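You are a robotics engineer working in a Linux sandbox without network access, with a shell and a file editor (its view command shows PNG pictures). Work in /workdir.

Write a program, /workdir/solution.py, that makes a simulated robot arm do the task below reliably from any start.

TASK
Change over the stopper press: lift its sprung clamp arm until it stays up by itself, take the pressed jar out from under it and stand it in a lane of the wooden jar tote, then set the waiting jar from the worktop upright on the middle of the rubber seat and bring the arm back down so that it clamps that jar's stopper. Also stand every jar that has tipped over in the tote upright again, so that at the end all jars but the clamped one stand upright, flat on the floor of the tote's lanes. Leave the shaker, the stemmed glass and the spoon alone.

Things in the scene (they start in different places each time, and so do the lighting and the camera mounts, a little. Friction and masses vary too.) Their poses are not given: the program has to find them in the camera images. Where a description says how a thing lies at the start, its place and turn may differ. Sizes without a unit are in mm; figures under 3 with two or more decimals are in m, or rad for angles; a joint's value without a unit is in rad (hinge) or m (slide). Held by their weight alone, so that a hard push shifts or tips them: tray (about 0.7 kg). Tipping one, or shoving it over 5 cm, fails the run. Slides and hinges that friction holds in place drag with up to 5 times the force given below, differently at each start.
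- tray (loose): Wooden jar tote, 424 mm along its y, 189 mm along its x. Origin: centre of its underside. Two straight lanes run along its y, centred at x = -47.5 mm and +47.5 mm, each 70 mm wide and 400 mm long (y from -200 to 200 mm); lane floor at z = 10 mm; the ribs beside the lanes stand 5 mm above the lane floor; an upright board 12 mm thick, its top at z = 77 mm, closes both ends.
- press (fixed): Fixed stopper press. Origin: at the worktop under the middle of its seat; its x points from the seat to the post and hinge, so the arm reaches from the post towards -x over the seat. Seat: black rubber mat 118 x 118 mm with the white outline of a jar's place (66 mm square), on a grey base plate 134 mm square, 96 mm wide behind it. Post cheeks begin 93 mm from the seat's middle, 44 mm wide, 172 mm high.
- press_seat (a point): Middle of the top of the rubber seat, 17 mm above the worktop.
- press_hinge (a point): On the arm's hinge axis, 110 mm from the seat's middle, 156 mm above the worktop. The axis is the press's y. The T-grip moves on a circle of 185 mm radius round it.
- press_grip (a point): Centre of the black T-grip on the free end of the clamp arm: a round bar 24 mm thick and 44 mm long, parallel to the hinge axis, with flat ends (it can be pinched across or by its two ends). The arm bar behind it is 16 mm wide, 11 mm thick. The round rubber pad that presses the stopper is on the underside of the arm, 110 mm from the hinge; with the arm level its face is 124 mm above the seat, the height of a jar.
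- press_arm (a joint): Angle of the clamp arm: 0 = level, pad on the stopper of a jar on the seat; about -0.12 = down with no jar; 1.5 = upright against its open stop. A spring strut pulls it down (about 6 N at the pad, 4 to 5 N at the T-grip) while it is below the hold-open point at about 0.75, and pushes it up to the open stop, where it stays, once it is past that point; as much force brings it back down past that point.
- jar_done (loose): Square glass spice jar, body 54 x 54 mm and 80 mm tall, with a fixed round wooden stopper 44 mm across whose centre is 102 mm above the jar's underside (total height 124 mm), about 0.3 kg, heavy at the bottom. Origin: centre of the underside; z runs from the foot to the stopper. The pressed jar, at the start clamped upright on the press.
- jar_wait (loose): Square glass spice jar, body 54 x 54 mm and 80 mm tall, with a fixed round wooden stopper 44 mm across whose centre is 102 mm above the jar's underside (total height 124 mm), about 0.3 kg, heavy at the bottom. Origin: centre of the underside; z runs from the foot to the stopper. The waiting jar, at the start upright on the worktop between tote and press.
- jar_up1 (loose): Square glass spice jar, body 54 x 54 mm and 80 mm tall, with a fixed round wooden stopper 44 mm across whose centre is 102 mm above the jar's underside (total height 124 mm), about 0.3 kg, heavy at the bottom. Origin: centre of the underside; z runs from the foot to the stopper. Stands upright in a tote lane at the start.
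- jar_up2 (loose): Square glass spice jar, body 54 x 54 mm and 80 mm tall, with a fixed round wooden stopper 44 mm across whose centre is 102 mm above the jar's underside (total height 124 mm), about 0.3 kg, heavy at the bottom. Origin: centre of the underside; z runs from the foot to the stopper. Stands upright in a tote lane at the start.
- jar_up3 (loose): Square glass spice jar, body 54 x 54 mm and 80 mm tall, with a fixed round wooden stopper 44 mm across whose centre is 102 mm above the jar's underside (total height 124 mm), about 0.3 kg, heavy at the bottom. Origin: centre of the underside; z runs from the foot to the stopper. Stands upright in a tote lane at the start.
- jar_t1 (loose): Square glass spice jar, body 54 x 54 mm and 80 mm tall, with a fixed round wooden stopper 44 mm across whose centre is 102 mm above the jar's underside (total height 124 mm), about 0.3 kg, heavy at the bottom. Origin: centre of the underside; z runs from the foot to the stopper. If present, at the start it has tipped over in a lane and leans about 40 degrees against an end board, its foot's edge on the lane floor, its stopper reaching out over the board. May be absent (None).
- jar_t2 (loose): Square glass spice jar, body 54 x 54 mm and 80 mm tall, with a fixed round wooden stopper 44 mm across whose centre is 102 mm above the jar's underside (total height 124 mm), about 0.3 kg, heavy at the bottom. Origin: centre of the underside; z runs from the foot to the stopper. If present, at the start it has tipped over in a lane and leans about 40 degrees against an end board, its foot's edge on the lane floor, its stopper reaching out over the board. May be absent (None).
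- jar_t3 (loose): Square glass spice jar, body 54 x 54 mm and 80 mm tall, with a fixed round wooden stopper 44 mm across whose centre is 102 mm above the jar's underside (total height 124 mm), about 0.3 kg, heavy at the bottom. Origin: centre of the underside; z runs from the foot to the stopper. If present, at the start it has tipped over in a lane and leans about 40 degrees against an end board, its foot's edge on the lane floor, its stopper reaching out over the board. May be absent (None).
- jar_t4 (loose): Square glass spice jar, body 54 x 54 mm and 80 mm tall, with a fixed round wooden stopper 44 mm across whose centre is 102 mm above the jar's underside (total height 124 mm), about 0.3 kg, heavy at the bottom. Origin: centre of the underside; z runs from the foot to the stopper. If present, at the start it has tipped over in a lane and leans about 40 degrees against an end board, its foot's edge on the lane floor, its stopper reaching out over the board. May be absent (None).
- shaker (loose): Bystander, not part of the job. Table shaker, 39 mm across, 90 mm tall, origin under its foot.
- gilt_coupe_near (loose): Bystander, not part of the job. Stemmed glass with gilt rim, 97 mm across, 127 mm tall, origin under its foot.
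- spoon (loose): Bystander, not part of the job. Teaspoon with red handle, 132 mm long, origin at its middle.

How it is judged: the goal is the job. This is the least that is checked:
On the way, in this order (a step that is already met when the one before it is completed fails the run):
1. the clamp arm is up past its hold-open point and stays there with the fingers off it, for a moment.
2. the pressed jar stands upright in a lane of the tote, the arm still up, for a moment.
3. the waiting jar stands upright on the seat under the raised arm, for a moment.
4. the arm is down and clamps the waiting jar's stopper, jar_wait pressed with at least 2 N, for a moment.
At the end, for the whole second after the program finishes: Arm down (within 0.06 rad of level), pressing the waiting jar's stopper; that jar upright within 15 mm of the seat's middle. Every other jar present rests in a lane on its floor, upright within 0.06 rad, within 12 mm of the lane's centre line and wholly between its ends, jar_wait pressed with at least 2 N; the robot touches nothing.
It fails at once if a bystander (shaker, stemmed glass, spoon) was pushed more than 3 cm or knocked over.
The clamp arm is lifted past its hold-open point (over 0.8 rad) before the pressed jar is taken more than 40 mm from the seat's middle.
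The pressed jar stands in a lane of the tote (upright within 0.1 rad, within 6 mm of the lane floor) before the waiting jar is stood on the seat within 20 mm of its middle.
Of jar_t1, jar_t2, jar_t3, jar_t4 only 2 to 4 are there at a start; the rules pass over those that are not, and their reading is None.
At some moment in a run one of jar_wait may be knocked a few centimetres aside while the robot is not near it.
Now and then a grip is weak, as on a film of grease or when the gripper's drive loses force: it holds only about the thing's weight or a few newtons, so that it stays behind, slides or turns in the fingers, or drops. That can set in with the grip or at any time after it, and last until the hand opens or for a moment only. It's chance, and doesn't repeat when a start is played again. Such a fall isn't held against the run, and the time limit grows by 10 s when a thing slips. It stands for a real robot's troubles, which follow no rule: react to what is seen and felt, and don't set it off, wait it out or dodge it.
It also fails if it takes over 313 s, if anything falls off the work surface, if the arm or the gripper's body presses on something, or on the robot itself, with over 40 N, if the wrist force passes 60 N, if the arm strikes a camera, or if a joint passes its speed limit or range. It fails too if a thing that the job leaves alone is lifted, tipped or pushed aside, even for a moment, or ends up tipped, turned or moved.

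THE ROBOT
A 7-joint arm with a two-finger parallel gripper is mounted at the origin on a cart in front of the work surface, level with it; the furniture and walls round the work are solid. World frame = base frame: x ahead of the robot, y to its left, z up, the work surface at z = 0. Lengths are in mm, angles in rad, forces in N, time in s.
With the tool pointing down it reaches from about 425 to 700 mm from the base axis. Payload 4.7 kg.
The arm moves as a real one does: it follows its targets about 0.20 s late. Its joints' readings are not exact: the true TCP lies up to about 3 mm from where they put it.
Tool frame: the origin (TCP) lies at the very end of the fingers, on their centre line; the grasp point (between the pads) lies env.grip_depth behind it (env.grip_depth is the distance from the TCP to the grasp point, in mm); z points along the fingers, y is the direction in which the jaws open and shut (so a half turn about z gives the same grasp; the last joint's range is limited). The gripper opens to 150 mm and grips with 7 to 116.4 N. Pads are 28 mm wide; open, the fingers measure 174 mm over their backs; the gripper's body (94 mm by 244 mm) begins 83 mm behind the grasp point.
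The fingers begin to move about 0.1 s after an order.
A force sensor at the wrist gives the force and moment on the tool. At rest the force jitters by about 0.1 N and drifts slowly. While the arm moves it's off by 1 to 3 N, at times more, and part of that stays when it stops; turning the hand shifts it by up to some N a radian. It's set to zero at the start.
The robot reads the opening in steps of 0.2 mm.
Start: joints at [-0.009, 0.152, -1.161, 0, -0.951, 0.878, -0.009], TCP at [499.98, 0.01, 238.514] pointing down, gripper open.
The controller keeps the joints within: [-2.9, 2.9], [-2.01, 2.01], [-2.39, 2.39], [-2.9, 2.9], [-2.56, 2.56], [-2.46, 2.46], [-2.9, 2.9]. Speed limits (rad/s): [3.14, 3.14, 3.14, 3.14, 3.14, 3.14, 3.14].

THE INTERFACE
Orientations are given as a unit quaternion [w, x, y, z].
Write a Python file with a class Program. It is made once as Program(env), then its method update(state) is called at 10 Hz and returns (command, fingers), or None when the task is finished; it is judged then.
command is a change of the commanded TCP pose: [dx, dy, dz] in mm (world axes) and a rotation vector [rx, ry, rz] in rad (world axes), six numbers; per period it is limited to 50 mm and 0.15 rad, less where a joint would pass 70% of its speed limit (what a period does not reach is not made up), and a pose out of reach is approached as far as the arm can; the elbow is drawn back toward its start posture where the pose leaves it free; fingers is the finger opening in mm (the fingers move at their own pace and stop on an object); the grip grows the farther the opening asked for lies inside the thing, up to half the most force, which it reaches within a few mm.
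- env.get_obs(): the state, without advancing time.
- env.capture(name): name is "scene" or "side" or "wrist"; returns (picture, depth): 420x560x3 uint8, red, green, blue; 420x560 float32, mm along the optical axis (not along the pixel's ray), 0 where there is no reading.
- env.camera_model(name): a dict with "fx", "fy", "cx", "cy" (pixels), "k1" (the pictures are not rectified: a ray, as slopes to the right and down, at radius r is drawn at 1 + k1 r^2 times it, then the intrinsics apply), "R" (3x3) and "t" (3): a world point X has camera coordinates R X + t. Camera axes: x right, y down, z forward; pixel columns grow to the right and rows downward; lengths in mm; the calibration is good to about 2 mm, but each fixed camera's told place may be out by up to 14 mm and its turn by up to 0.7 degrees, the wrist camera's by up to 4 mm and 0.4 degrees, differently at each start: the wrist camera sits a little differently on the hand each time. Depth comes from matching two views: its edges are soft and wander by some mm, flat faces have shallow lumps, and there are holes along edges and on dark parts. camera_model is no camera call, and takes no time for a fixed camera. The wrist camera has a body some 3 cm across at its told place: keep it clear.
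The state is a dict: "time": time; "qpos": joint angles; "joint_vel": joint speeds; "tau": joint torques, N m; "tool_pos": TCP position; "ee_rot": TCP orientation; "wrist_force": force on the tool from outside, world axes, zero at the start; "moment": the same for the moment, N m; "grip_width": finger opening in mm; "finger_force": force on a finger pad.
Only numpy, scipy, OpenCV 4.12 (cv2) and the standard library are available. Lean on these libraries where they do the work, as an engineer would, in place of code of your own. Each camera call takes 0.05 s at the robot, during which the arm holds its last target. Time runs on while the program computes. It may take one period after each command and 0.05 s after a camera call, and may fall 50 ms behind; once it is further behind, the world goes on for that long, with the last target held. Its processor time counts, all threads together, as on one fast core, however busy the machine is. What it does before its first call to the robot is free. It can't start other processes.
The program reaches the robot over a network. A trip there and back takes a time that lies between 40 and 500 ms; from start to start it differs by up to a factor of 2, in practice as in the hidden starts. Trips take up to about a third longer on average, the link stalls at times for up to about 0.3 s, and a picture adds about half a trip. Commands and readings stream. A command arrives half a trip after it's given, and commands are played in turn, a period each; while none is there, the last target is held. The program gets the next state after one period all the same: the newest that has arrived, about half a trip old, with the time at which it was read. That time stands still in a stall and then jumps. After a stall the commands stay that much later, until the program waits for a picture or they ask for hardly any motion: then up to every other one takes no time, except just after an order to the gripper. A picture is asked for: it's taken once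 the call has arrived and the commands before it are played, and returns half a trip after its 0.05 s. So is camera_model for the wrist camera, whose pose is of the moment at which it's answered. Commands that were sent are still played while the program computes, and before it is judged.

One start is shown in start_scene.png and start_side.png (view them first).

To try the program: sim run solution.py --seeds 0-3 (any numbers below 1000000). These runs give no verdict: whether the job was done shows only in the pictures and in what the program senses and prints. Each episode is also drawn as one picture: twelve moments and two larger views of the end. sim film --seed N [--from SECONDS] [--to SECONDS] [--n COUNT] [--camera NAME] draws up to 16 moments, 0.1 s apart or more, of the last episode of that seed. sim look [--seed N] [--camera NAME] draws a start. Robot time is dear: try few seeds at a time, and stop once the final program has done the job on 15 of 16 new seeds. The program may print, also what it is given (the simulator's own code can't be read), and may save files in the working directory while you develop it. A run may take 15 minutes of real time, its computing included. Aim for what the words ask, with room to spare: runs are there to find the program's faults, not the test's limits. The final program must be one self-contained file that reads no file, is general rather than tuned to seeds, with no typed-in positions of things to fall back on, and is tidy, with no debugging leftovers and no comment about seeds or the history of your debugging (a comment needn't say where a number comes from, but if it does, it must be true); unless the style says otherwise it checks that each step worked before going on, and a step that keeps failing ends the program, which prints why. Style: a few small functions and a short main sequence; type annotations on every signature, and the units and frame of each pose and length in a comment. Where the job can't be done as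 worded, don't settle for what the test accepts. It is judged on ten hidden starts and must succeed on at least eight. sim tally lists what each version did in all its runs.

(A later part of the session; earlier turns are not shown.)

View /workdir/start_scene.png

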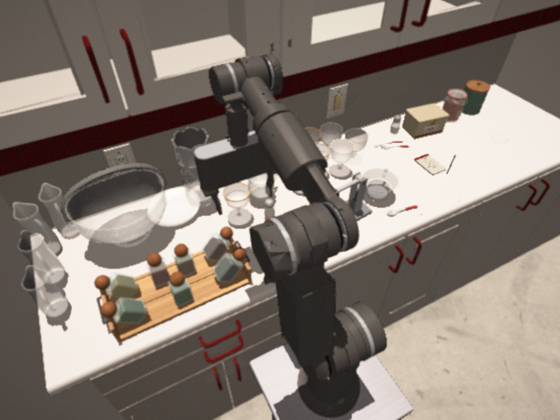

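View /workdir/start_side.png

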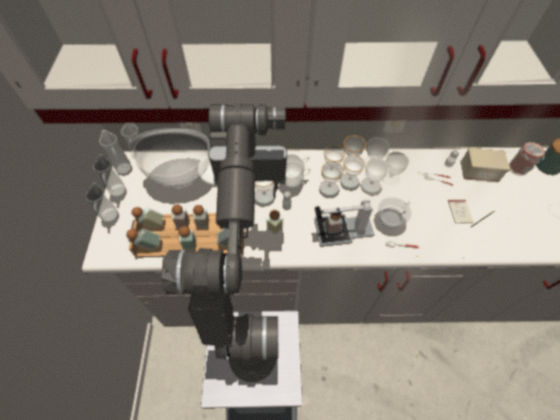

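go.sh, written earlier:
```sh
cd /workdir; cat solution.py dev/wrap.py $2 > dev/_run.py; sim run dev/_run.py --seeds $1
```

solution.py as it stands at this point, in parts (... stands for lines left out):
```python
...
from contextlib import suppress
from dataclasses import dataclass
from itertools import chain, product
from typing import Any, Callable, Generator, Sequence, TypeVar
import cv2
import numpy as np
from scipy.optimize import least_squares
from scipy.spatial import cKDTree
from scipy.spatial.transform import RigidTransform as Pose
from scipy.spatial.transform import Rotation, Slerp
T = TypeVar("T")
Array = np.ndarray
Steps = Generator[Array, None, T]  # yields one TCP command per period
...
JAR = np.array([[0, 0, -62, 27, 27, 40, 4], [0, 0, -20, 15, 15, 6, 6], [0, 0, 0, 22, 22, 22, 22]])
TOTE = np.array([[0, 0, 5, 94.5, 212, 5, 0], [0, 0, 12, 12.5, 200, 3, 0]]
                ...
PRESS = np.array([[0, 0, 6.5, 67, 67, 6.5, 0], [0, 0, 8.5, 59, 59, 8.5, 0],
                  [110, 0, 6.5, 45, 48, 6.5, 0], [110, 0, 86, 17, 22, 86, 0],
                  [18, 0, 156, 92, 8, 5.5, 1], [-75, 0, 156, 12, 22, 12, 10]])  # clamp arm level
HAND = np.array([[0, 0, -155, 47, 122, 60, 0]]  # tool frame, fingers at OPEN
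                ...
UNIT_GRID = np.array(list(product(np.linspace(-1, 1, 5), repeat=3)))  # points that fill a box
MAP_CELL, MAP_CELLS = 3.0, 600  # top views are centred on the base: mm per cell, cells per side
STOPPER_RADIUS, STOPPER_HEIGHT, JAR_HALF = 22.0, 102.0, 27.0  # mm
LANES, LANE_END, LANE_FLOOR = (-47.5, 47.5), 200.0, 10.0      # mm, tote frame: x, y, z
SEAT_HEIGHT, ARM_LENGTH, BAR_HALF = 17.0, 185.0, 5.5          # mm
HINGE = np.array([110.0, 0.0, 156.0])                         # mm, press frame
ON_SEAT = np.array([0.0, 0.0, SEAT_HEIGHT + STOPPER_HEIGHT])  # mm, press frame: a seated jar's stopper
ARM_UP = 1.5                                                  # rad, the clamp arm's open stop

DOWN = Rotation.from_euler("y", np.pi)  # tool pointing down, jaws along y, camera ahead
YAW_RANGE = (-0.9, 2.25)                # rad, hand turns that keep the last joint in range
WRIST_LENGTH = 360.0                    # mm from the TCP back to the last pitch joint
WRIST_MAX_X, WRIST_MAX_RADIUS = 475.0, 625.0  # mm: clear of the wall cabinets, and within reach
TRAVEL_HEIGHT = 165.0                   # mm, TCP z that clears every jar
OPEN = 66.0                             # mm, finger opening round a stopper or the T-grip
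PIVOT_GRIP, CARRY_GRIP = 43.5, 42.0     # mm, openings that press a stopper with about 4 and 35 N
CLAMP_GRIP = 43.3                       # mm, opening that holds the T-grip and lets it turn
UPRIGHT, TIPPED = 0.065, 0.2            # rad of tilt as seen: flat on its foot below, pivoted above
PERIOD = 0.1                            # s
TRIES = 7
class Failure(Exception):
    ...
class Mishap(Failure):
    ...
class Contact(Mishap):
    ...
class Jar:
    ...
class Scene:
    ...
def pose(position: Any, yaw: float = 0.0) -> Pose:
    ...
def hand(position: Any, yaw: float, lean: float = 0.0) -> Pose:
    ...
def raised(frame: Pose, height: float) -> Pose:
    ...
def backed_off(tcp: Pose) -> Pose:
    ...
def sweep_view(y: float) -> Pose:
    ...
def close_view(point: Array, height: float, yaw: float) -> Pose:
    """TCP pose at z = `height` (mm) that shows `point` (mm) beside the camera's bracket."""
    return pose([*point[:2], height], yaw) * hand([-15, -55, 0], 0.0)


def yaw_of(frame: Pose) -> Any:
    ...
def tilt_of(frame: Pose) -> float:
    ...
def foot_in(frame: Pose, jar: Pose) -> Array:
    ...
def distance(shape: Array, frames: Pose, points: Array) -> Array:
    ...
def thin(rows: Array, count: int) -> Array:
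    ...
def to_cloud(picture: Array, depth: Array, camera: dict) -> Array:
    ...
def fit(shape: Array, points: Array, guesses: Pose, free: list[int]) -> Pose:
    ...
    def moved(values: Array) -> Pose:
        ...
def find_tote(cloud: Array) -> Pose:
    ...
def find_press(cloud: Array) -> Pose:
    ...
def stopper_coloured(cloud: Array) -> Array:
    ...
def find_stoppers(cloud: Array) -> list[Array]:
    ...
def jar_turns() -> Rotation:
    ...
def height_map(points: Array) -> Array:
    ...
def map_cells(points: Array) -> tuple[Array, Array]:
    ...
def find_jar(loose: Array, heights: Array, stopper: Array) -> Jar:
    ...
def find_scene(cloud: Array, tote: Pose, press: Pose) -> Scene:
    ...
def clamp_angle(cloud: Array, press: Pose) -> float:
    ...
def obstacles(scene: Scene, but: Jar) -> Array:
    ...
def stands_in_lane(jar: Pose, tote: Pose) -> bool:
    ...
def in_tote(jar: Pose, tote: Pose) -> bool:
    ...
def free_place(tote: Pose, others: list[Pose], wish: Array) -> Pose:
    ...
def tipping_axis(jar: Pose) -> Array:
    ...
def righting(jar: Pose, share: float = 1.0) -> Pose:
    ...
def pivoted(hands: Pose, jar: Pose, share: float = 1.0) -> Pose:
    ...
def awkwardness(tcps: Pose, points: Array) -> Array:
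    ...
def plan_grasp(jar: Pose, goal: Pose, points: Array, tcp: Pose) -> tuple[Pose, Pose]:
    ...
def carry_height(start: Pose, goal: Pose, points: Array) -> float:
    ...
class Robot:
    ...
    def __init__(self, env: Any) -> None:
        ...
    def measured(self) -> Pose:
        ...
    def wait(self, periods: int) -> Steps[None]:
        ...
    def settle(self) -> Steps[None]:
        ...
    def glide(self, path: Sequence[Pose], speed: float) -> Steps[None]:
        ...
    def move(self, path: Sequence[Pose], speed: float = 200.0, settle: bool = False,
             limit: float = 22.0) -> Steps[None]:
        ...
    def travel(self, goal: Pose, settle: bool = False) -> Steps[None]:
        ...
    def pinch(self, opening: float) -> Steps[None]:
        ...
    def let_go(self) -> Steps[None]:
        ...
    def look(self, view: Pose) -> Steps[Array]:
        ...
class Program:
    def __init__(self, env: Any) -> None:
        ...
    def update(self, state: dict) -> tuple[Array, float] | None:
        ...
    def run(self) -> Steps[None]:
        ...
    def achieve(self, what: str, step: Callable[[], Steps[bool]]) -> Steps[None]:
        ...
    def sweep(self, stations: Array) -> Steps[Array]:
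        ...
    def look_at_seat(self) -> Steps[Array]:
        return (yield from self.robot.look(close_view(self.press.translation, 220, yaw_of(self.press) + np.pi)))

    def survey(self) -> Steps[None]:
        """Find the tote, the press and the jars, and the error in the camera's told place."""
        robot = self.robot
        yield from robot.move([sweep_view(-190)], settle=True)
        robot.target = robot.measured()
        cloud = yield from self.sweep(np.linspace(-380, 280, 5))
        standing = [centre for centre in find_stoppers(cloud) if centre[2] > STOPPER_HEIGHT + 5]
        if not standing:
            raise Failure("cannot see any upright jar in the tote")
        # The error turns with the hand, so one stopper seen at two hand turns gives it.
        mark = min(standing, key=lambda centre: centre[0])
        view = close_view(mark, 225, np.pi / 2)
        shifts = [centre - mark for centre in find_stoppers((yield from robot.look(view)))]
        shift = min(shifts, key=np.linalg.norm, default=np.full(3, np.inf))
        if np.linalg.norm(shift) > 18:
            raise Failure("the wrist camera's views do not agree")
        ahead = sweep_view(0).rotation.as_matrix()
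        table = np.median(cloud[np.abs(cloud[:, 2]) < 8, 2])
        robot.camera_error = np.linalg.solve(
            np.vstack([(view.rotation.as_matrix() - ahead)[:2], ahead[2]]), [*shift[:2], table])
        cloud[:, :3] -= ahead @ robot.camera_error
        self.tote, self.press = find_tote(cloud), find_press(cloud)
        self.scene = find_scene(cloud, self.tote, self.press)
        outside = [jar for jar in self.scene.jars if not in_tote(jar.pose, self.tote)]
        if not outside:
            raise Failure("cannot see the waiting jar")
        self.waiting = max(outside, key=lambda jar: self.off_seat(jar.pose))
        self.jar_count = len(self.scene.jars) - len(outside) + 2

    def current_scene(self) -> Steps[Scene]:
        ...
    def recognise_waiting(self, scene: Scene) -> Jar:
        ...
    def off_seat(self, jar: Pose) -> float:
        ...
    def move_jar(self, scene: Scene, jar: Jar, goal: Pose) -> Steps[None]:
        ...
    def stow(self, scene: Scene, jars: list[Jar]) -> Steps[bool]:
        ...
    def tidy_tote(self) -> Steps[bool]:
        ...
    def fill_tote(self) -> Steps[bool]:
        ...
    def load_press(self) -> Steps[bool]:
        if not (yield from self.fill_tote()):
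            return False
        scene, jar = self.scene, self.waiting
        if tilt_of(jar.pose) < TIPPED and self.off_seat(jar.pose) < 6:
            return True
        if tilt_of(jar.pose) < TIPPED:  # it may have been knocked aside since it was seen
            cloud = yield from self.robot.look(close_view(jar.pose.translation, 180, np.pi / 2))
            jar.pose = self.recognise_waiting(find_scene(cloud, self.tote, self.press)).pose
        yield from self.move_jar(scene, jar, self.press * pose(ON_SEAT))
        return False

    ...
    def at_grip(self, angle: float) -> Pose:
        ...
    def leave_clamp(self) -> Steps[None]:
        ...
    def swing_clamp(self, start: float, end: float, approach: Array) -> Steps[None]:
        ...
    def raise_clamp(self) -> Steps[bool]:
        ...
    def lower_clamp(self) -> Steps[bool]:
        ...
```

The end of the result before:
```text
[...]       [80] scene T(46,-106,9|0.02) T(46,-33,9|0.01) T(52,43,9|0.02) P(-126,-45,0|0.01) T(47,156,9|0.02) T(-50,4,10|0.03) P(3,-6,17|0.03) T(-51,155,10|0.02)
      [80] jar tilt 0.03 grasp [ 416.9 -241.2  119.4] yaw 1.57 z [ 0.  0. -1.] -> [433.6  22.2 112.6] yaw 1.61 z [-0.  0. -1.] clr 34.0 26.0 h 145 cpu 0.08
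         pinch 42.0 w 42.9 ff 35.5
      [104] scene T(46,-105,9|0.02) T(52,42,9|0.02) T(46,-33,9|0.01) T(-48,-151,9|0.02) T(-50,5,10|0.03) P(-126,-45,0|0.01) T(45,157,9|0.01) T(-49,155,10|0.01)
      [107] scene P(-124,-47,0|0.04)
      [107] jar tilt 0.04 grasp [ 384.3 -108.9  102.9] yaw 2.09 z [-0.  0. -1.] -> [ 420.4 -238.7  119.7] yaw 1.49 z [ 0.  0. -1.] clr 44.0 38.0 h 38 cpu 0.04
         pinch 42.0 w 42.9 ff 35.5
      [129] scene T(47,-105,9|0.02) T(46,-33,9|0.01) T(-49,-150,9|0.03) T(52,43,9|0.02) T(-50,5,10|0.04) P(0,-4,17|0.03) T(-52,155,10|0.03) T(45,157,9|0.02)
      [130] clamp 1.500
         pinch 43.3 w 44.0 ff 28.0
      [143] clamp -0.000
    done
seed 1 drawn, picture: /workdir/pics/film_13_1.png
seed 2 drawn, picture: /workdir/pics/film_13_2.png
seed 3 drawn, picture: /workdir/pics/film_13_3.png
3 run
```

```bash
cd /workdir; python3 - <<'E'
s=open('solution.py').read()
def rep(a,b):
    global s
    assert s.count(a)==1,(a,s.count(a));s=s.replace(a,b)
rep('''    """TCP pose at z = `height` (mm) that shows `point` (mm) beside the camera's bracket."""
    return pose([*point[:2], height], yaw) * hand([-15, -55, 0], 0.0)
''','''    """TCP pose `height` mm over `point` (mm) that shows it beside the camera's bracket.

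    The hand is swung back about the point as far as keeps the wrist from the wall cabinets.
    """
    view = pose([0, 0, height], yaw) * hand([-15, -55, 0], 0.0)
    excess = point[0] + view.translation[0] - (WRIST_MAX_X - 25)
    swing = Rotation.from_euler("y", -max(excess, 0) / (height + WRIST_LENGTH))
    return Pose.from_components(point, swing) * view
''')
rep("close_view(self.press.translation, 220, yaw_of(self.press) + np.pi)))","view))")
rep("        return (yield from self.robot.look(view))","        view = close_view(self.press.apply(ON_SEAT), 100, yaw_of(self.press) + np.pi)\n        return (yield from self.robot.look(view))")
rep("close_view(mark, 225,","close_view(mark, 110,")
rep("close_view(jar.pose.translation, 180,","close_view(jar.pose.translation, 75,")
rep("= 475.0, 625.0","= 465.0, 625.0")
open('solution.py','w').write(s)
E
rm -f dev/r_2159*; sh dev/go.sh 2,4-6 2>&1 | cut -c1-260
```

```text
seed 2: ran (128.82 s, 1.06 s of it while the program computed)
  peaks (forces smoothed over 0.04 s; joint_speed as a share of its limit): {'wrist_N': 15.14, 'joint_speed': 0.55}
  printed:
    /workdir/dev/r_216200865.pkl
      [16] scene P(-143,46,-0|0.01) T(50,-39,9|0.03) T(48,46,9|0.02) T(-47,3,10|0.03) T(-48,121,29|0.83) T(50,125,27|0.75)
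      cam [4.  0.5 1.9] tote [464.1 159.    0.6] yaw -0.08 z [0. 0. 1.] press [ 447.6 -256.9    0.5] yaw -1.68 z [0. 0. 1.]
      [19] clamp 0.000
         pinch 43.3 w 44.0 ff 28.6
      [32] clamp 1.500
      [32] jar tilt 0.75 grasp [528.3 348.1 102.8] yaw 1.44 z [ 0.22  0.37 -0.9 ] -> [524.3 308.5 112.6] yaw 1.30 z [ 0.18  0.36 -0.92] clr 6.0 26.0 h 31 cpu 0.01
         pinch 43.5 w 43.6 ff 4.2     pinch 42.0 w 42.9 ff 35.6
      [46] jar tilt 0.83 grasp [429.7 358.4  98.3] yaw 1.53 z [ 0.  0. -1.] -> [429.5 314.4 112.6] yaw 1.50 z [-0. -0. -1.] clr 9.0 25.0 h 31 cpu 0.02
         pinch 43.5 w 43.6 ff 4.1     pinch 42.0 w 43.4 ff 13.1
    stand the tipped jars up: it slipped out of the fingers
      [66] scene P(-121,91,-0|0.04) T(50,-36,10|0.03) T(49,48,9|0.03) T(-47,5,10|0.03) P(-1,3,17|0.02) T(-52,114,10|0.03) T(50,156,9|0.02)
      [66] jar tilt 0.02 grasp [ 449.9 -254.5  119.6] yaw 1.57 z [ 0.1  0.  -1. ] -> [ 4.982e+02 -2.000e-01  1.125e+02] yaw 1.66 z [ 0.1   0.01 -1.  ] clr 37.0 33.0 h 100 cpu 0.08
         pinch 42.0 w 42.9 ff 35.6
      [88] scene P(-120,90,-0|0.05) T(50,-155,10|0.02) T(48,-36,10|0.03) T(48,48,9|0.03) T(-46,6,10|0.04) T(-52,114,9|0.04) T(50,154,8|0.02)
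      [91] scene P(-122,90,0|0.04)
      [91] jar tilt 0.04 grasp [ 547.5 -144.2  102.7] yaw 2.13 z [ 0.27 -0.07 -0.96] -> [ 447.6 -256.9  119.5] yaw 1.84 z [ 0.24 -0.14 -0.96] clr 13.0 41.0 h 38 cpu 0.06
         pinch 42.0 w 42.9 ff 35.6
      [113] scene T(49,-154,10|0.01) T(49,-36,10|0.03) T(49,49,9|0.04) T(-47,5,10|0.03) P(3,1,17|0.03) T(-53,115,10|0.04) T(50,155,9|0.02)
      [114] clamp 1.500
         pinch 43.3 w 44.0 ff 28.2
      [127] clamp 0.003
    done
seed 4: ran (128.54 s, 1.02 s of it while the program computed)
  peaks (forces smoothed over 0.04 s; joint_speed as a share of its limit): {'wrist_N': 14.31, 'joint_speed': 0.59}
  printed:
    /workdir/dev/r_216200818.pkl
      [15] scene T(49,-34,9|0.00) T(52,-126,27|0.75) P(-219,40,0|0.03) T(48,39,8|0.02) T(-46,6,10|0.02) T(52,125,26|0.74)
      cam [1.  0.8 2.1] tote [470.6 203.9   0.8] yaw -0.07 z [0. 0. 1.] press [ 4.089e+02 -2.830e+02  4.000e-01] yaw -1.63 z [0. 0. 1.]
      [18] clamp -0.003
         pinch 43.3 w 44.0 ff 27.9
      [30] clamp 1.500
      [30] jar tilt 0.74 grasp [534.2 393.3 102.2] yaw 1.46 z [ 0.21  0.37 -0.9 ] -> [529.4 353.9 112.8] yaw 1.35 z [ 0.16  0.37 -0.91] clr 6.0 36.0 h 31 cpu 0.02
         pinch 43.5 w 43.6 ff 4.1     pinch 42.0 w 42.9 ff 35.6
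      [44] jar tilt 0.75 grasp [502.9   6.  102.5] yaw 1.34 z [ 0.25  0.35 -0.9 ] -> [509.9  92.6 112.8] yaw 1.54 z [ 0.19  0.38 -0.91] clr 6.0 33.0 h 31 cpu 0.02
         pinch 43.5 w 43.6 ff 4.1     pinch 42.0 w 42.9 ff 35.6
      [68] scene T(50,-33,9|0.01) T(47,-104,9|0.01) T(-45,6,9|0.02) T(50,40,8|0.01) P(-217,38,-0|0.01) P(2,-1,17|0.01) T(46,154,8|0.01)
      [68] jar tilt 0.01 grasp [ 408.7 -285.1  119.4] yaw 1.57 z [ 0.  0. -1.] -> [410.9  53.5 112.9] yaw 1.53 z [ 0.  0. -1.] clr 34.0 28.0 h 144 cpu 0.08
         pinch 42.0 w 42.9 ff 35.5
      [90] scene T(47,-104,9|0.02) T(50,-33,9|0.02) T(-50,-151,10|0.04) T(-46,6,10|0.02) P(-216,39,-0|0.01) T(49,41,9|0.00) T(45,153,8|0.00)
      [92] scene P(-215,39,-1|0.03) T(-51,-150,10|0.04)
      [92] jar tilt 0.03 grasp [460.6 -68.1 101.9] yaw 1.31 z [ 0.  0. -1.] -> [ 408.9 -283.   119.4] yaw 1.51 z [ 0.  0. -1.] clr 42.0 38.0 h 37 cpu 0.06
         pinch 42.0 w 42.9 ff 35.5
      [114] scene T(47,-103,9|0.01) T(-50,-151,10|0.04) T(49,-32,9|0.02) T(-46,6,9|0.02) T(48,41,8|0.02) P(2,-2,17|0.02) T(45,155,8|0.02)
      [115] clamp 1.500
         pinch 43.3 w 44.0 ff 27.4
      [127] clamp -0.002
    done
seed 5: ran (150.32 s, 1.21 s of it while the program computed)
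  peaks (forces smoothed over 0.04 s; joint_speed as a share of its limit): {'wrist_N': 13.36, 'joint_speed': 0.45}
  printed:
    /workdir/dev/r_216200783.pkl
      [15] scene P(-228,40,-1|0.03) T(-50,-126,28|0.75) T(49,-41,9|0.02) T(52,45,9|0.03) T(-49,3,10|0.04) T(-44,121,29|0.83)
      cam [-2.  -0.5  1. ] tote [4.791e+02 2.654e+02 1.000e-01] yaw -0.04 z [0. 0. 1.] press [ 4.447e+02 -2.705e+02  1.000e-01] yaw -1.69 z [0. 0. 1.]
      [19] clamp -0.001
         pinch 43.3 w 44.0 ff 31.3
      [30] clamp 1.500
      [30] jar tilt 0.83 grasp [442.4 463.8  97.8] yaw 1.55 z [ 0.    0.2  -0.98] -> [438.5 419.4 112.1] yaw 1.53 z [ 0.01  0.2  -0.98] clr 9.0 42.0 h 30 cpu 0.02
         pinch 43.5 w 43.6 ff 4.1     pinch 42.0 w 42.9 ff 35.5
      [44] jar tilt 0.75 grasp [423.3  72.2 102.9] yaw 1.57 z [-0.  0. -1.] -> [428.2 189.6 112.1] yaw 1.54 z [ 0.  0. -1.] clr 12.0 28.0 h 30 cpu 0.02
         pinch 43.5 w 43.6 ff 4.1     pinch 42.0 w 42.9 ff 35.5
      [69] scene T(50,-43,9|0.01) P(-217,110,-1|0.02) T(52,45,9|0.04) T(-49,1,9|0.02) T(-48,-74,10|0.01) P(-3,6,17|0.03) T(-48,153,9|0.01)
      [69] jar tilt 0.03 grasp [ 450.2 -266.1  118.8] yaw 1.31 z [ 0.  0. -1.] -> [425.3 112.8 112.1] yaw 1.49 z [ 0.  0. -1.] clr 40.0 39.0 h 100 cpu 0.09
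         pinch 42.0 w 43.1 ff 20.4
    put the pressed jar in the tote: it slipped out of the fingers
      [86] scene T(49,-41,9|0.02) P(-216,110,-1|0.01) T(52,46,9|0.03) T(-49,-74,10|0.01) T(-48,2,9|0.02) P(-4,7,17|0.02) T(-48,152,10|0.01)
      [86] jar tilt 0.02 grasp [ 450.  -266.4  119. ] yaw 1.57 z [ 0.  0. -1.] -> [425.1 113.  112.1] yaw 1.72 z [-0.  0. -1.] clr 39.0 33.0 h 100 cpu 0.07
         pinch 42.0 w 42.9 ff 35.5
      [109] scene T(49,-43,9|0.01) P(-217,111,-1|0.02) T(-49,-150,10|0.04) T(51,45,9|0.03) T(-47,-75,10|0.01) T(-48,0,9|0.01) T(-48,152,9|0.01)
      [112] scene P(-217,113,-1|0.03)
      [112] jar tilt 0.03 grasp [581.2 -70.3 101.4] yaw 2.17 z [ 0.36 -0.23 -0.9 ] -> [ 444.7 -270.5  119.1] yaw 1.47 z [ 0.13 -0.41 -0.9 ] clr 15.0 74.0 h 109 cpu 0.06
         pinch 42.0 w 42.9 ff 35.7
      [135] scene T(50,-44,10|0.01) T(-49,-152,10|0.02) T(-49,-75,10|0.02) T(51,44,9|0.02) T(-48,1,10|0.02) P(2,2,17|0.03) T(-47,152,10|0.00)
      [136] clamp 1.500
         pinch 43.3 w 44.0 ff 32.7
      [149] clamp -0.001
    done
seed 6: ran (136.17 s, 0.99 s of it while the program computed)
  peaks (forces smoothed over 0.04 s; joint_speed as a share of its limit): {'wrist_N': 14.99, 'joint_speed': 0.58}
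  printed:
    /workdir/dev/r_216200907.pkl
      [16] scene T(49,-44,8|0.01) T(51,-122,29|0.83) T(-51,-2,9|0.02) T(49,41,8|0.01) P(-154,-19,1|0.03) T(54,121,28|0.84) P(-195,-22,-0|0.03)
      cam [ 1.  -1.2 -4.6] tote [470.2 194.3   1. ] yaw -0.02 z [0. 0. 1.] press [ 4.392e+02 -2.701e+02  1.000e-01] yaw -1.58 z [0. 0. 1.]
      [20] clamp -0.004
         pinch 43.3 w 44.0 ff 32.3
      [32] clamp 1.500
      [32] jar tilt 0.84 grasp [525.9 390.2  97.7] yaw 1.51 z [ 0.19  0.38 -0.9 ] -> [520.6 345.4 113. ] yaw 1.36 z [ 0.14  0.37 -0.92] clr 2.0 36.0 h 31 cpu 0.02
         pinch 43.5 w 43.6 ff 4.1     pinch 42.0 w 42.9 ff 35.6
      [46] jar tilt 0.83 grasp [513.6  -4.   98.4] yaw 1.43 z [ 0.22  0.37 -0.9 ] -> [515.4  75.4 113. ] yaw 1.61 z [ 0.15  0.39 -0.91] clr 0.0 34.0 h 31 cpu 0.02
         pinch 43.5 w 43.6 ff 4.2     pinch 42.0 w 42.9 ff 35.6
      [72] scene T(48,-118,8|0.01) T(50,-44,8|0.01) T(-51,-3,9|0.02) T(50,41,8|0.01) P(-0,-4,17|0.02) P(-193,-19,0|0.02) T(46,150,8|0.00)
      [72] jar tilt 0.02 grasp [ 437.3 -271.2  118.8] yaw 1.57 z [ 0.  0. -1.] -> [419.6  41.2 113.2] yaw 1.42 z [ 0.  0. -1.] clr 37.0 24.0 h 144 cpu 0.06
         pinch 42.0 w 42.9 ff 35.5
      [95] scene T(48,-118,9|0.01) T(51,-45,9|0.02) T(-51,-153,10|0.02) T(51,41,8|0.01) T(-51,-3,9|0.03) T(47,150,8|0.02) P(-194,-19,0|0.02)
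      [98] scene P(-192,-20,-0|0.02) T(-51,-152,9|0.03)
      [98] jar tilt 0.02 grasp [422.5 -76.2 102. ] yaw 2.09 z [-0.  0. -1.] -> [ 439.2 -270.1  119.1] yaw 1.66 z [-0.  0. -1.] clr 29.0 35.0 h 37 cpu 0.03
         pinch 42.0 w 42.9 ff 35.5
      [120] scene T(48,-117,9|0.01) T(-50,-152,10|0.02) T(49,-43,9|0.02) T(-52,-2,9|0.02) T(51,42,8|0.02) P(-2,-2,17|0.02) T(46,151,8|0.01)
      [122] clamp 1.500
         pinch 43.3 w 44.0 ff 32.2
      [134] clamp -0.004
    done
seed 2 drawn, picture: /workdir/pics/film_17_2.png
seed 4 drawn, picture: /workdir/pics/film_17_4.png
seed 5 drawn, picture: /workdir/pics/film_17_5.png
seed 6 drawn, picture: /workdir/pics/film_17_6.png
4 run
```

View /workdir/pics/film_17_5.png

```bash
cd /workdir; python3 -c "
exec(open('dev/v.py').read())
trace(216200865,48,56,2);print();trace(216200783,72,75.5,1);print();trace(216200783,113,124,3);print();trace(216200783,138,148,4)"
```

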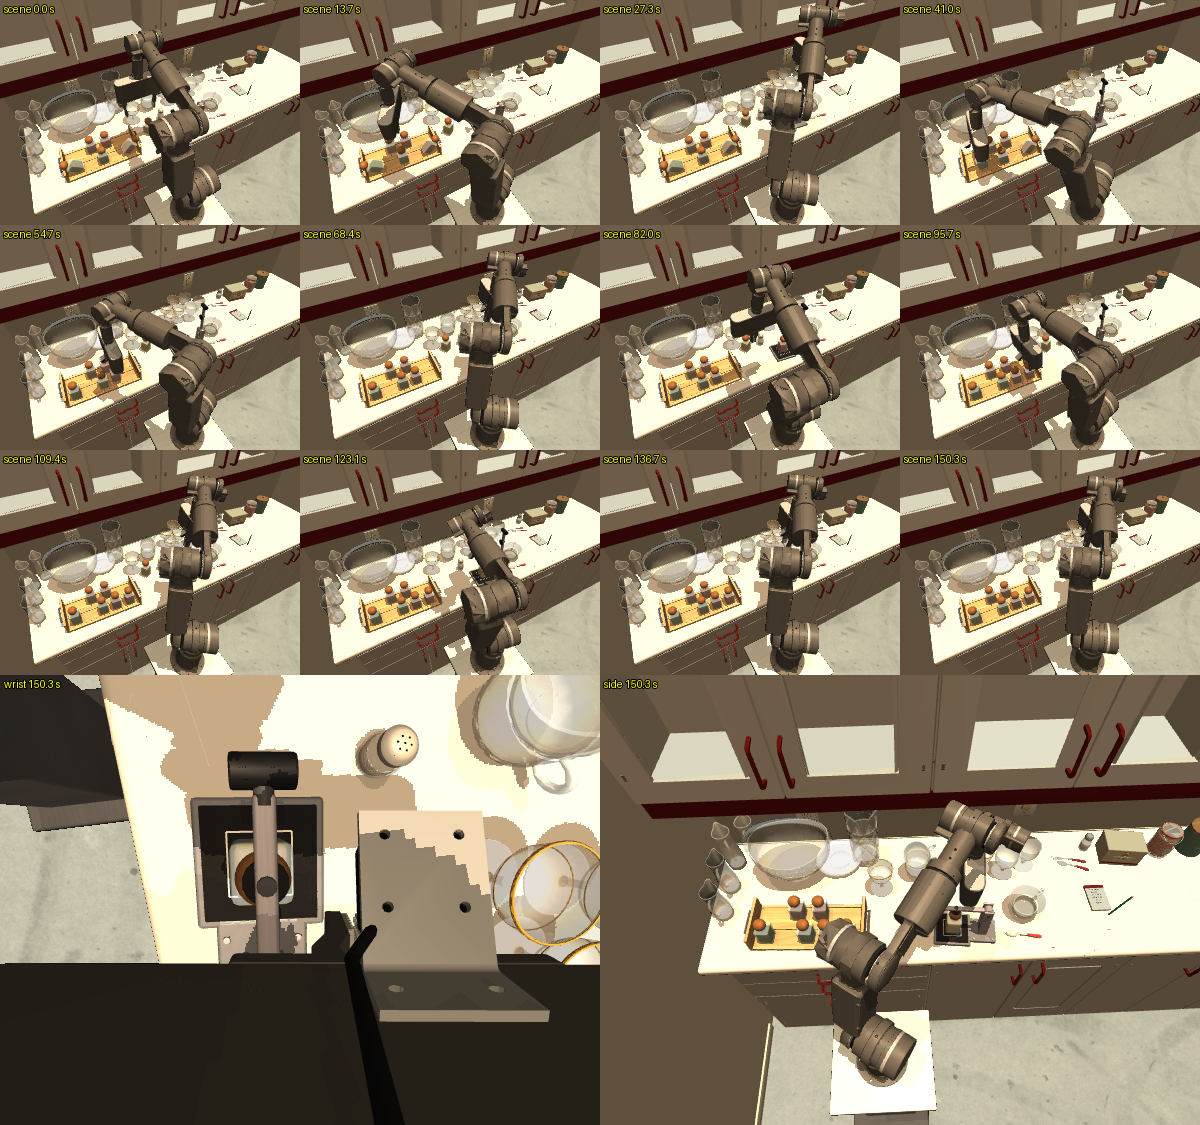

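```text
48.0 [429.7 358.4  92.1] [430.  358.7 140.2] F [-0.   1.5  2.7] cmd 66.0 w 65.9 ff 0.0
48.2 [429.7 358.4  86.8] [429.9 358.4 117.7] F [-1.3  2.2  2.3] cmd 66.0 w 65.9 ff 0.0
48.7 [429.7 358.4  86.8] [429.9 358.3  88.9] F [-0.8  3.3  1.7] cmd 66.0 w 65.9 ff 0.0
48.9 [429.7 358.4  86.8] [430.1 358.4  87. ] F [-0.3  2.4  2.6] cmd 66.0 w 65.9 ff 0.0
49.1 [429.7 358.4  86.8] [429.9 358.7  86.6] F [-0.5  2.8  2.6] cmd 43.5 w 65.9 ff 0.0
49.2 [429.7 358.4  86.8] [429.9 358.7  86.5] F [-0.3  2.7  2.6] cmd 43.5 w 63.5 ff 0.0
49.6 [429.7 358.4  86.8] [430.  358.7  86.5] F [-0.1  2.7  2.6] cmd 43.5 w 43.6 ff 4.0
49.8 [429.7 356.5  87.7] [430.  358.7  86.5] F [-0.1  2.8  2.6] cmd 43.5 w 43.6 ff 4.1
50.0 [429.4 350.8  90.3] [430.  358.7  86.5] F [-0.   2.7  2.5] cmd 43.5 w 43.6 ff 4.1
50.2 [429.1 342.1  94.4] [430.  358.8  86.2] F [-0.2  3.   7.3] cmd 43.5 w 43.6 ff 4.1
50.4 [428.7 330.7  98.3] [430.9 356.   86. ] F [-0.2  3.4  3.1] cmd 43.5 w 43.6 ff 4.1
50.6 [428.2 317.6 101.3] [430.5 346.4  90.6] F [-0.6  1.8  1.4] cmd 43.5 w 43.6 ff 4.1
50.8 [427.6 304.2 102.5] [429.7 334.2  96.4] F [-0.6  3.2  1.3] cmd 43.5 w 43.6 ff 4.1
51.0 [427.2 292.1 102.1] [428.6 321.4 100.4] F [-0.2  2.5  3. ] cmd 43.5 w 43.6 ff 4.1
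51.2 [426.8 282.5 100.9] [427.6 307.4 102.6] F [-1.6  3.   5.7] cmd 43.5 w 43.6 ff 4.1
51.4 [426.6 276.5  99.5] [426.1 294.2 102.8] F [-0.   1.8  6.6] cmd 43.5 w 43.6 ff 4.1
51.6 [426.5 274.4  99.1] [424.9 283.6 101.9] F [-1.5  1.5  5.4] cmd 43.5 w 43.6 ff 4.1
51.8 [426.5 274.4  99.1] [427.5 273.7  99.4] F [-0.   3.6  1.3] cmd 42.0 w 43.6 ff 4.1
52.0 [426.5 274.4  99.1] [427.6 273.3  99.4] F [-0.1  3.   4.5] cmd 42.0 w 43.1 ff 22.6
52.4 [426.5 274.4  99.1] [427.6 273.2  98.9] F [0.4 2.1 3.6] cmd 42.0 w 43.4 ff 13.1
52.6 [426.5 274.4 102.2] [427.  274.   98.8] F [0.1 2.1 3.8] cmd 42.0 w 43.4 ff 13.1
52.8 [426.5 274.4 117. ] [426.7 274.4  98.7] F [0.1 1.9 3.7] cmd 42.0 w 43.4 ff 13.1
53.0 [426.5 274.4 120.1] [426.5 274.5  98.8] F [0.6 2.5 0.9] cmd 42.0 w 43.4 ff 13.1
53.4 [426.5 274.4 120.1] [425.1 273.7 117.1] F [-0.4  2.1  3. ] cmd 42.0 w 42.0 ff 0.0
53.6 [426.5 274.4 120.1] [426.  274.2 119.1] F [-0.5  2.7  2.3] cmd 66.0 w 42.0 ff 0.0
53.8 [426.5 274.4 120.1] [426.3 274.4 119.5] F [-0.1  3.   2.2] cmd 66.0 w 46.9 ff 0.0
54.2 [426.5 274.4 120.1] [426.4 274.5 119.6] F [-0.4  2.6  2.4] cmd 66.0 w 65.9 ff 0.0
54.4 [426.5 274.4 135.6] [426.4 274.5 119.6] F [-0.4  2.7  2.5] cmd 66.0 w 65.9 ff 0.0
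54.6 [426.5 274.4 160.7] [426.4 274.5 120.4] F [-0.5  2.5  1.5] cmd 66.0 w 65.9 ff 0.0
54.8 [426.4 273.9 165.5] [426.6 274.6 133.1] F [-0.9  2.7  1.1] cmd 4.0 w 65.9 ff 0.0
55.0 [425.7 270.1 169.1] [427.4 275.1 153.5] F [-0.5  2.5  3.7] cmd 4.0 w 65.9 ff 0.0
55.2 [424.5 262.8 176. ] [426.5 274.5 163.6] F [-0.7  2.2  2.5] cmd 4.0 w 44.0 ff 0.0
55.4 [422.7 252.5 185.7] [426.1 272.8 168.5] F [0.7 1.8 1.9] cmd 4.0 w 7.9 ff 0.0
55.6 [420.6 240.1 197.3] [426.7 267.  178.4] F [0.5 2.6 1.5] cmd 4.0 w 3.9 ff 0.0
55.8 [418.2 226.7 210. ] [425.1 257.2 187.7] F [-0.   2.9  2.3] cmd 4.0 w 3.9 ff 0.0
55.9 [415.9 213.3 222.7] [424.1 252.7 192.1] F [-0.6  3.   3.8] cmd 4.0 w 3.9 ff 0.0

72.1 [ 450.2 -266.1  128.1] [ 450.9 -265.7  107.6] F [-1.7 -3.5  2.3] cmd 42.0 w 43.1 ff 20.3
72.2 [ 450.2 -266.1  141.7] [ 450.9 -265.7  107.6] F [-1.7 -3.4  2.4] cmd 42.0 w 43.1 ff 20.3
72.3 [ 450.2 -266.1  156.1] [ 450.8 -265.7  107.6] F [-1.4 -3.1  0.1] cmd 42.0 w 43.1 ff 20.3
72.4 [ 450.2 -266.1  169.7] [ 450.3 -265.4  113.1] F [-1.3 -2.8  0.1] cmd 42.0 w 43.1 ff 20.2
72.5 [ 450.2 -266.1  180.8] [ 451.1 -265.9  126.6] F [-1.7 -3.2  2.9] cmd 42.0 w 42.3 ff 0.0
72.6 [ 450.2 -266.1  180.8] [ 451.5 -266.1  140.3] F [-3.  -3.9  2.5] cmd 66.0 w 42.0 ff 0.0
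72.7 [ 450.2 -266.1  180.8] [ 451.6 -266.2  155.1] F [-0.7 -3.2  3. ] cmd 66.0 w 42.0 ff 0.0
72.8 [ 450.2 -266.1  180.8] [ 451.7 -266.2  168.4] F [-2.4 -4.6  3.1] cmd 66.0 w 42.0 ff 0.0
72.9 [ 450.2 -266.1  180.8] [ 451.8 -266.3  176.7] F [-2.3 -3.5  3.9] cmd 66.0 w 54.1 ff 0.0
73.1 [ 450.2 -266.1  180.8] [ 450.7 -265.6  180.1] F [-1.6 -3.6  2.6] cmd 66.0 w 65.9 ff 0.0
73.2 [ 450.2 -266.1  180.8] [ 450.6 -265.6  180.4] F [-1.7 -3.6  2.5] cmd 66.0 w 65.9 ff 0.0
73.3 [ 450.2 -266.1  183.6] [ 450.6 -265.6  180.6] F [-1.5 -3.4  2.5] cmd 66.0 w 65.9 ff 0.0
73.4 [ 450.2 -266.1  190.9] [ 450.7 -265.6  180.7] F [-1.7 -3.5  2.5] cmd 66.0 w 65.9 ff 0.0
73.5 [ 450.2 -266.1  200. ] [ 450.7 -265.6  180.8] F [-1.6 -3.6  2.5] cmd 66.0 w 65.9 ff 0.0
73.6 [ 450.2 -266.1  207.3] [ 450.5 -265.6  181.8] F [-1.9 -3.2  2.2] cmd 66.0 w 65.9 ff 0.0
73.7 [ 450.2 -266.1  210.1] [ 450.5 -265.5  185.9] F [-2.2 -2.6  1.8] cmd 66.0 w 65.9 ff 0.0
73.8 [ 450.1 -264.6  210.2] [ 450.8 -265.7  193.2] F [-2.1 -2.8  1.8] cmd 4.0 w 65.9 ff 0.0
73.9 [ 449.7 -260.1  210.6] [ 451.1 -265.9  200.9] F [-1.6 -3.2  3.1] cmd 4.0 w 65.9 ff 0.0
74.0 [ 449.2 -252.7  211.2] [ 451.2 -266.   205.8] F [-1.8 -3.8  2.9] cmd 4.0 w 65.9 ff 0.0
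74.1 [ 448.4 -242.3  212. ] [ 450.7 -265.7  208.7] F [-1.8 -2.8  2.7] cmd 4.0 w 54.1 ff 0.0
74.2 [ 447.5 -229.2  213.1] [ 449.6 -264.9  210.2] F [-1.5 -3.9  1.9] cmd 4.0 w 33.3 ff 0.0
74.3 [ 446.3 -213.5  214.4] [ 449.3 -263.3  214.4] F [-0.6 -5.   3.4] cmd 4.0 w 10.5 ff 0.0
74.4 [ 445.  -195.4  215.8] [ 448.8 -255.3  215.4] F [-2.3 -5.7  3.2] cmd 4.0 w 5.0 ff 0.0
74.5 [ 443.5 -175.   217.5] [ 448.8 -241.9  215.7] F [-2.  -3.2  0.9] cmd 4.0 w 4.2 ff 0.0
74.6 [ 441.9 -152.6  219.3] [ 447.9 -229.3  217. ] F [-2.  -4.9  2.9] cmd 4.0 w 3.9 ff 0.0
74.6 [ 440.1 -128.4  221.3] [ 447.9 -229.3  217. ] F [-2.  -4.9  2.9] cmd 4.0 w 3.9 ff 0.0
74.8 [ 438.3 -102.7  223.4] [ 445.7 -195.2  220.1] F [-1.5 -2.8  1.5] cmd 4.0 w 3.9 ff 0.0
74.9 [436.3 -75.8 225.6] [ 443.4 -177.2  221.2] F [-2.1 -2.3  2.5] cmd 4.0 w 3.9 ff 0.0
75.0 [434.3 -48.  227.9] [ 443.3 -165.6  222. ] F [-0.2 -2.1  2.7] cmd 4.0 w 3.9 ff 0.0
75.1 [432.2 -19.5 230.2] [ 439.4 -153.5  223.5] F [-2.9 -4.3  3.9] cmd 4.0 w 3.9 ff 0.0
75.2 [430.1   9.3 232.5] [ 438.6 -128.2  225.8] F [-0.6 -3.8  1.1] cmd 4.0 w 3.9 ff 0.0
75.3 [428.   38.1 234.9] [ 437.2 -102.3  227.7] F [-3.1 -1.8  1.9] cmd 4.0 w 3.9 ff 0.0
75.4 [425.9  66.6 237.2] [435.3 -73.6 230.1] F [-2.6 -1.5  0.8] cmd 4.0 w 3.9 ff 0.0
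75.5 [423.9  94.4 239.5] [433.8 -50.6 232. ] F [-2.4 -0.6  0.7] cmd 4.0 w 3.9 ff 0.0

113.0 [556.  -54.3 163.9] [565.6 -61.  170.7] F [-2.5 -3.9  2.7] cmd 66.0 w 65.9 ff 0.0
113.3 [562.  -58.1 149. ] [558.1 -52.6 165.5] F [-2.9 -3.7  1.7] cmd 66.0 w 65.9 ff 0.0
113.6 [572.3 -64.7 123.5] [558.4 -55.4 155.5] F [-3.3 -4.3  2.7] cmd 66.0 w 65.9 ff 0.0
113.9 [581.6 -70.6 100.3] [568.7 -62.2 131.5] F [-1.9 -4.4  3.2] cmd 66.0 w 65.9 ff 0.0
114.2 [585.4 -73.   91. ] [578.7 -68.9 106.8] F [-3.9 -4.3  2.3] cmd 66.0 w 65.9 ff 0.0
114.6 [585.4 -73.   91. ] [585.1 -72.8  91.6] F [-2.9 -4.2  1.6] cmd 66.0 w 65.9 ff 0.0
114.9 [585.4 -73.   91. ] [585.5 -72.9  91.1] F [-3.2 -4.2  2. ] cmd 42.0 w 65.9 ff 0.0
115.3 [585.4 -73.   91. ] [585.5 -73.1  91. ] F [-4.2 -4.3  3.4] cmd 42.0 w 42.9 ff 35.6
115.6 [585.4 -73.  107. ] [585.8 -73.   91. ] F [-4.8 -4.5  3.5] cmd 42.0 w 42.9 ff 35.7
115.9 [585.4 -73.  145.6] [580.9 -74.2  91.9] F [-3.6 -3.6 -3.4] cmd 42.0 w 42.9 ff 35.7
116.2 [585.4 -73.  184.3] [585.  -74.4 131.8] F [-3.3 -3.9 -1.6] cmd 42.0 w 42.9 ff 35.6
116.5 [585.4 -73.  200.3] [585.7 -73.7 172. ] F [-2.6 -4.  -1. ] cmd 42.0 w 42.9 ff 35.6
117.0 [585.4 -73.  200.3] [585.2 -73.4 198.7] F [-3.1 -4.  -0.7] cmd 42.0 w 42.9 ff 35.6
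117.3 [579.4 -81.7 200.3] [585.1 -73.4 199.8] F [-3.  -4.2 -1. ] cmd 42.0 w 42.9 ff 35.6
117.6 [ 550.6 -123.6  200.3] [583.9 -73.9 201.9] F [-2.1 -5.1 -1.9] cmd 42.0 w 42.9 ff 35.6
117.8 [ 508.5 -184.7  200.3] [ 562.9 -106.1  202.5] F [-1.6 -2.9 -3.2] cmd 42.0 w 42.9 ff 35.6
118.2 [ 469.2 -241.8  200.3] [ 525.5 -162.2  202.8] F [-2.1 -5.2 -1.4] cmd 42.0 w 42.9 ff 35.6
118.4 [ 447.7 -273.   200.3] [ 485.8 -220.6  202.8] F [-4.1  0.9 -0.8] cmd 42.0 w 42.9 ff 35.6
118.8 [ 446.2 -275.2  189.8] [ 451.5 -269.3  202.6] F [-5.3 -6.6 -2.2] cmd 42.0 w 42.9 ff 35.7
119.1 [ 446.2 -275.2  150.8] [ 444.  -274.8  196. ] F [-3.9 -0.  -1.1] cmd 42.0 w 42.9 ff 35.7
119.3 [ 446.2 -275.2  128.7] [ 445.1 -275.   164.7] F [-2.5 -0.9 -1.1] cmd 42.0 w 42.9 ff 35.6
119.7 [ 446.2 -275.2  126.4] [ 445.6 -275.   133.5] F [-3.  -0.7 -1.4] cmd 42.0 w 42.9 ff 35.6
119.9 [ 446.2 -275.2  120.5] [ 446.5 -275.2  128. ] F [-1.9 -0.8 -1.3] cmd 42.0 w 42.9 ff 35.6
120.3 [ 446.2 -275.2  113.6] [ 446.3 -275.1  122.6] F [-2.4 -1.1 -1.2] cmd 42.0 w 42.9 ff 35.6
120.5 [ 446.2 -275.2  108.7] [ 446.3 -275.   116. ] F [-2.4 -0.9 -0.4] cmd 42.0 w 42.9 ff 35.6
120.9 [ 446.2 -275.2  107.7] [ 446.1 -275.3  110.1] F [-2.6 -0.9 -0.9] cmd 42.0 w 42.9 ff 35.6
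121.3 [ 446.2 -275.2  107.7] [ 446.3 -275.5  108.3] F [-3.6  0.2  3.6] cmd 66.0 w 42.9 ff 35.6
121.6 [ 446.2 -275.2  107.7] [ 447.  -275.5  108.2] F [-3.2 -1.1  2. ] cmd 66.0 w 58.0 ff 0.0
122.0 [ 445.8 -273.9  110.5] [ 446.8 -275.4  107.8] F [-2.6 -1.3  1.7] cmd 66.0 w 65.9 ff 0.0
122.3 [ 441.3 -259.3  142.7] [ 446.2 -275.3  107.7] F [-2.8 -1.2  2.1] cmd 66.0 w 65.9 ff 0.0
122.6 [ 438.1 -249.1  165. ] [ 440.3 -266.   128.5] F [-2.7 -2.9  0.4] cmd 66.0 w 65.9 ff 0.0
122.9 [ 437.4 -236.   167.2] [ 439.7 -250.5  160.4] F [-2.5 -1.4  2.6] cmd 4.0 w 65.7 ff 0.0
123.2 [ 435.4 -198.1  173.6] [ 437.3 -241.   165.7] F [-3.1 -1.4  2. ] cmd 4.0 w 9.4 ff 0.0
123.5 [ 432.3 -139.   183.5] [ 435.2 -211.5  171.3] F [-1.2  0.3  2.7] cmd 4.0 w 3.9 ff 0.0
123.8 [428.4 -64.5 196.1] [ 433.2 -160.   180.3] F [-2.3 -1.9  2.4] cmd 4.0 w 3.9 ff 0.0

138.0 [ 433.8 -357.9  325.6] [ 438.2 -324.2  325.3] F [-0.4 -3.7  2.3] cmd 66.0 w 65.9 ff 0.0
138.4 [ 432.8 -366.7  325.6] [ 433.6 -356.4  325.4] F [ 0.3 -4.   2.8] cmd 66.0 w 65.9 ff 0.0
138.9 [ 432.8 -366.7  325.6] [ 431.3 -367.5  325.6] F [-1.6 -3.3  2.4] cmd 66.0 w 65.9 ff 0.0
139.3 [ 432.8 -366.7  325.6] [ 432.7 -366.7  325.9] F [-1.5 -3.6  2.4] cmd 43.3 w 54.1 ff 0.0
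139.8 [ 433.1 -363.9  325.3] [ 435.7 -368.3  325.9] F [ 2.1 -7.2 -2.5] cmd 43.3 w 44.0 ff 32.7
140.2 [ 435.8 -342.4  322.2] [ 435.7 -368.1  325.9] F [ 4.9 -8.8  3. ] cmd 43.3 w 44.0 ff 32.7
140.7 [ 440.4 -305.2  310.1] [ 437.7 -351.8  324. ] F [ -0.7 -12.4   4.4] cmd 43.3 w 44.0 ff 32.4
141.1 [ 445.6 -263.7  284.5] [ 441.9 -313.6  313.4] F [-1.8 -8.9 11.2] cmd 43.3 w 44.0 ff 31.7
141.4 [ 449.7 -230.5  248.8] [ 446.6 -270.3  288.5] F [-3.4 -2.  10. ] cmd 43.3 w 44.0 ff 30.0
141.8 [ 452.1 -211.2  214.6] [ 450.4 -234.1  251.5] F [-5.7 -3.4  5.7] cmd 43.3 w 44.0 ff 28.8
142.2 [ 453.  -203.8  194. ] [ 452.6 -213.6  215.6] F [-4.5 -5.3  3.8] cmd 43.3 w 44.0 ff 30.2
142.8 [ 453.1 -203.   191.3] [ 453.4 -205.5  192.9] F [ 1.1 -7.9  1.7] cmd 43.3 w 44.0 ff 31.1
143.2 [ 453.2 -202.5  189.4] [ 453.4 -205.1  191.5] F [ 0.8 -8.4  1.7] cmd 43.3 w 44.0 ff 31.2
143.5 [ 453.6 -199.5  176.1] [ 453.5 -204.4  189.3] F [-0.7 -9.5  1.8] cmd 43.3 w 44.0 ff 31.3
143.9 [ 453.9 -196.8  157.9] [ 453.8 -201.6  176.7] F [-1.6 -8.7  2.1] cmd 43.3 w 44.0 ff 31.4
144.3 [ 454.  -196.2  147.1] [ 454.1 -199.1  159.9] F [-1.2 -9.5  3.1] cmd 43.3 w 44.0 ff 31.5
144.9 [ 454.  -196.1  146.6] [ 454.2 -198.4  149.5] F [-1.  -9.6  2.1] cmd 43.3 w 44.0 ff 31.5
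145.2 [ 454.  -196.1  146.6] [ 451.7 -194.   148.2] F [-4.  -5.   1.4] cmd 66.0 w 51.5 ff 0.0
145.8 [ 454.  -196.1  146.6] [ 456.4 -187.2  146.1] F [-1.6 -4.3  2.6] cmd 66.0 w 65.9 ff 0.0
146.2 [ 454.  -196.1  146.6] [ 453.7 -194.   145.8] F [-2.1 -3.9  2.3] cmd 66.0 w 65.9 ff 0.0
146.6 [ 454.  -196.1  166.2] [ 453.2 -195.3  145.8] F [-1.4 -3.6  2.6] cmd 66.0 w 65.9 ff 0.0
147.0 [ 454.  -196.1  207.7] [ 454.6 -196.   164.5] F [-1.9 -4.7  3. ] cmd 66.0 w 65.9 ff 0.0
147.4 [ 463.4 -225.8  214.6] [ 454.4 -195.9  205.1] F [-1.3 -3.7  3.5] cmd 4.0 w 65.9 ff 0.0
147.8 [ 483.4 -288.5  224.3] [ 459.4 -224.6  215.9] F [-1.3 -3.7  2.5] cmd 4.0 w 5.0 ff 0.0
```

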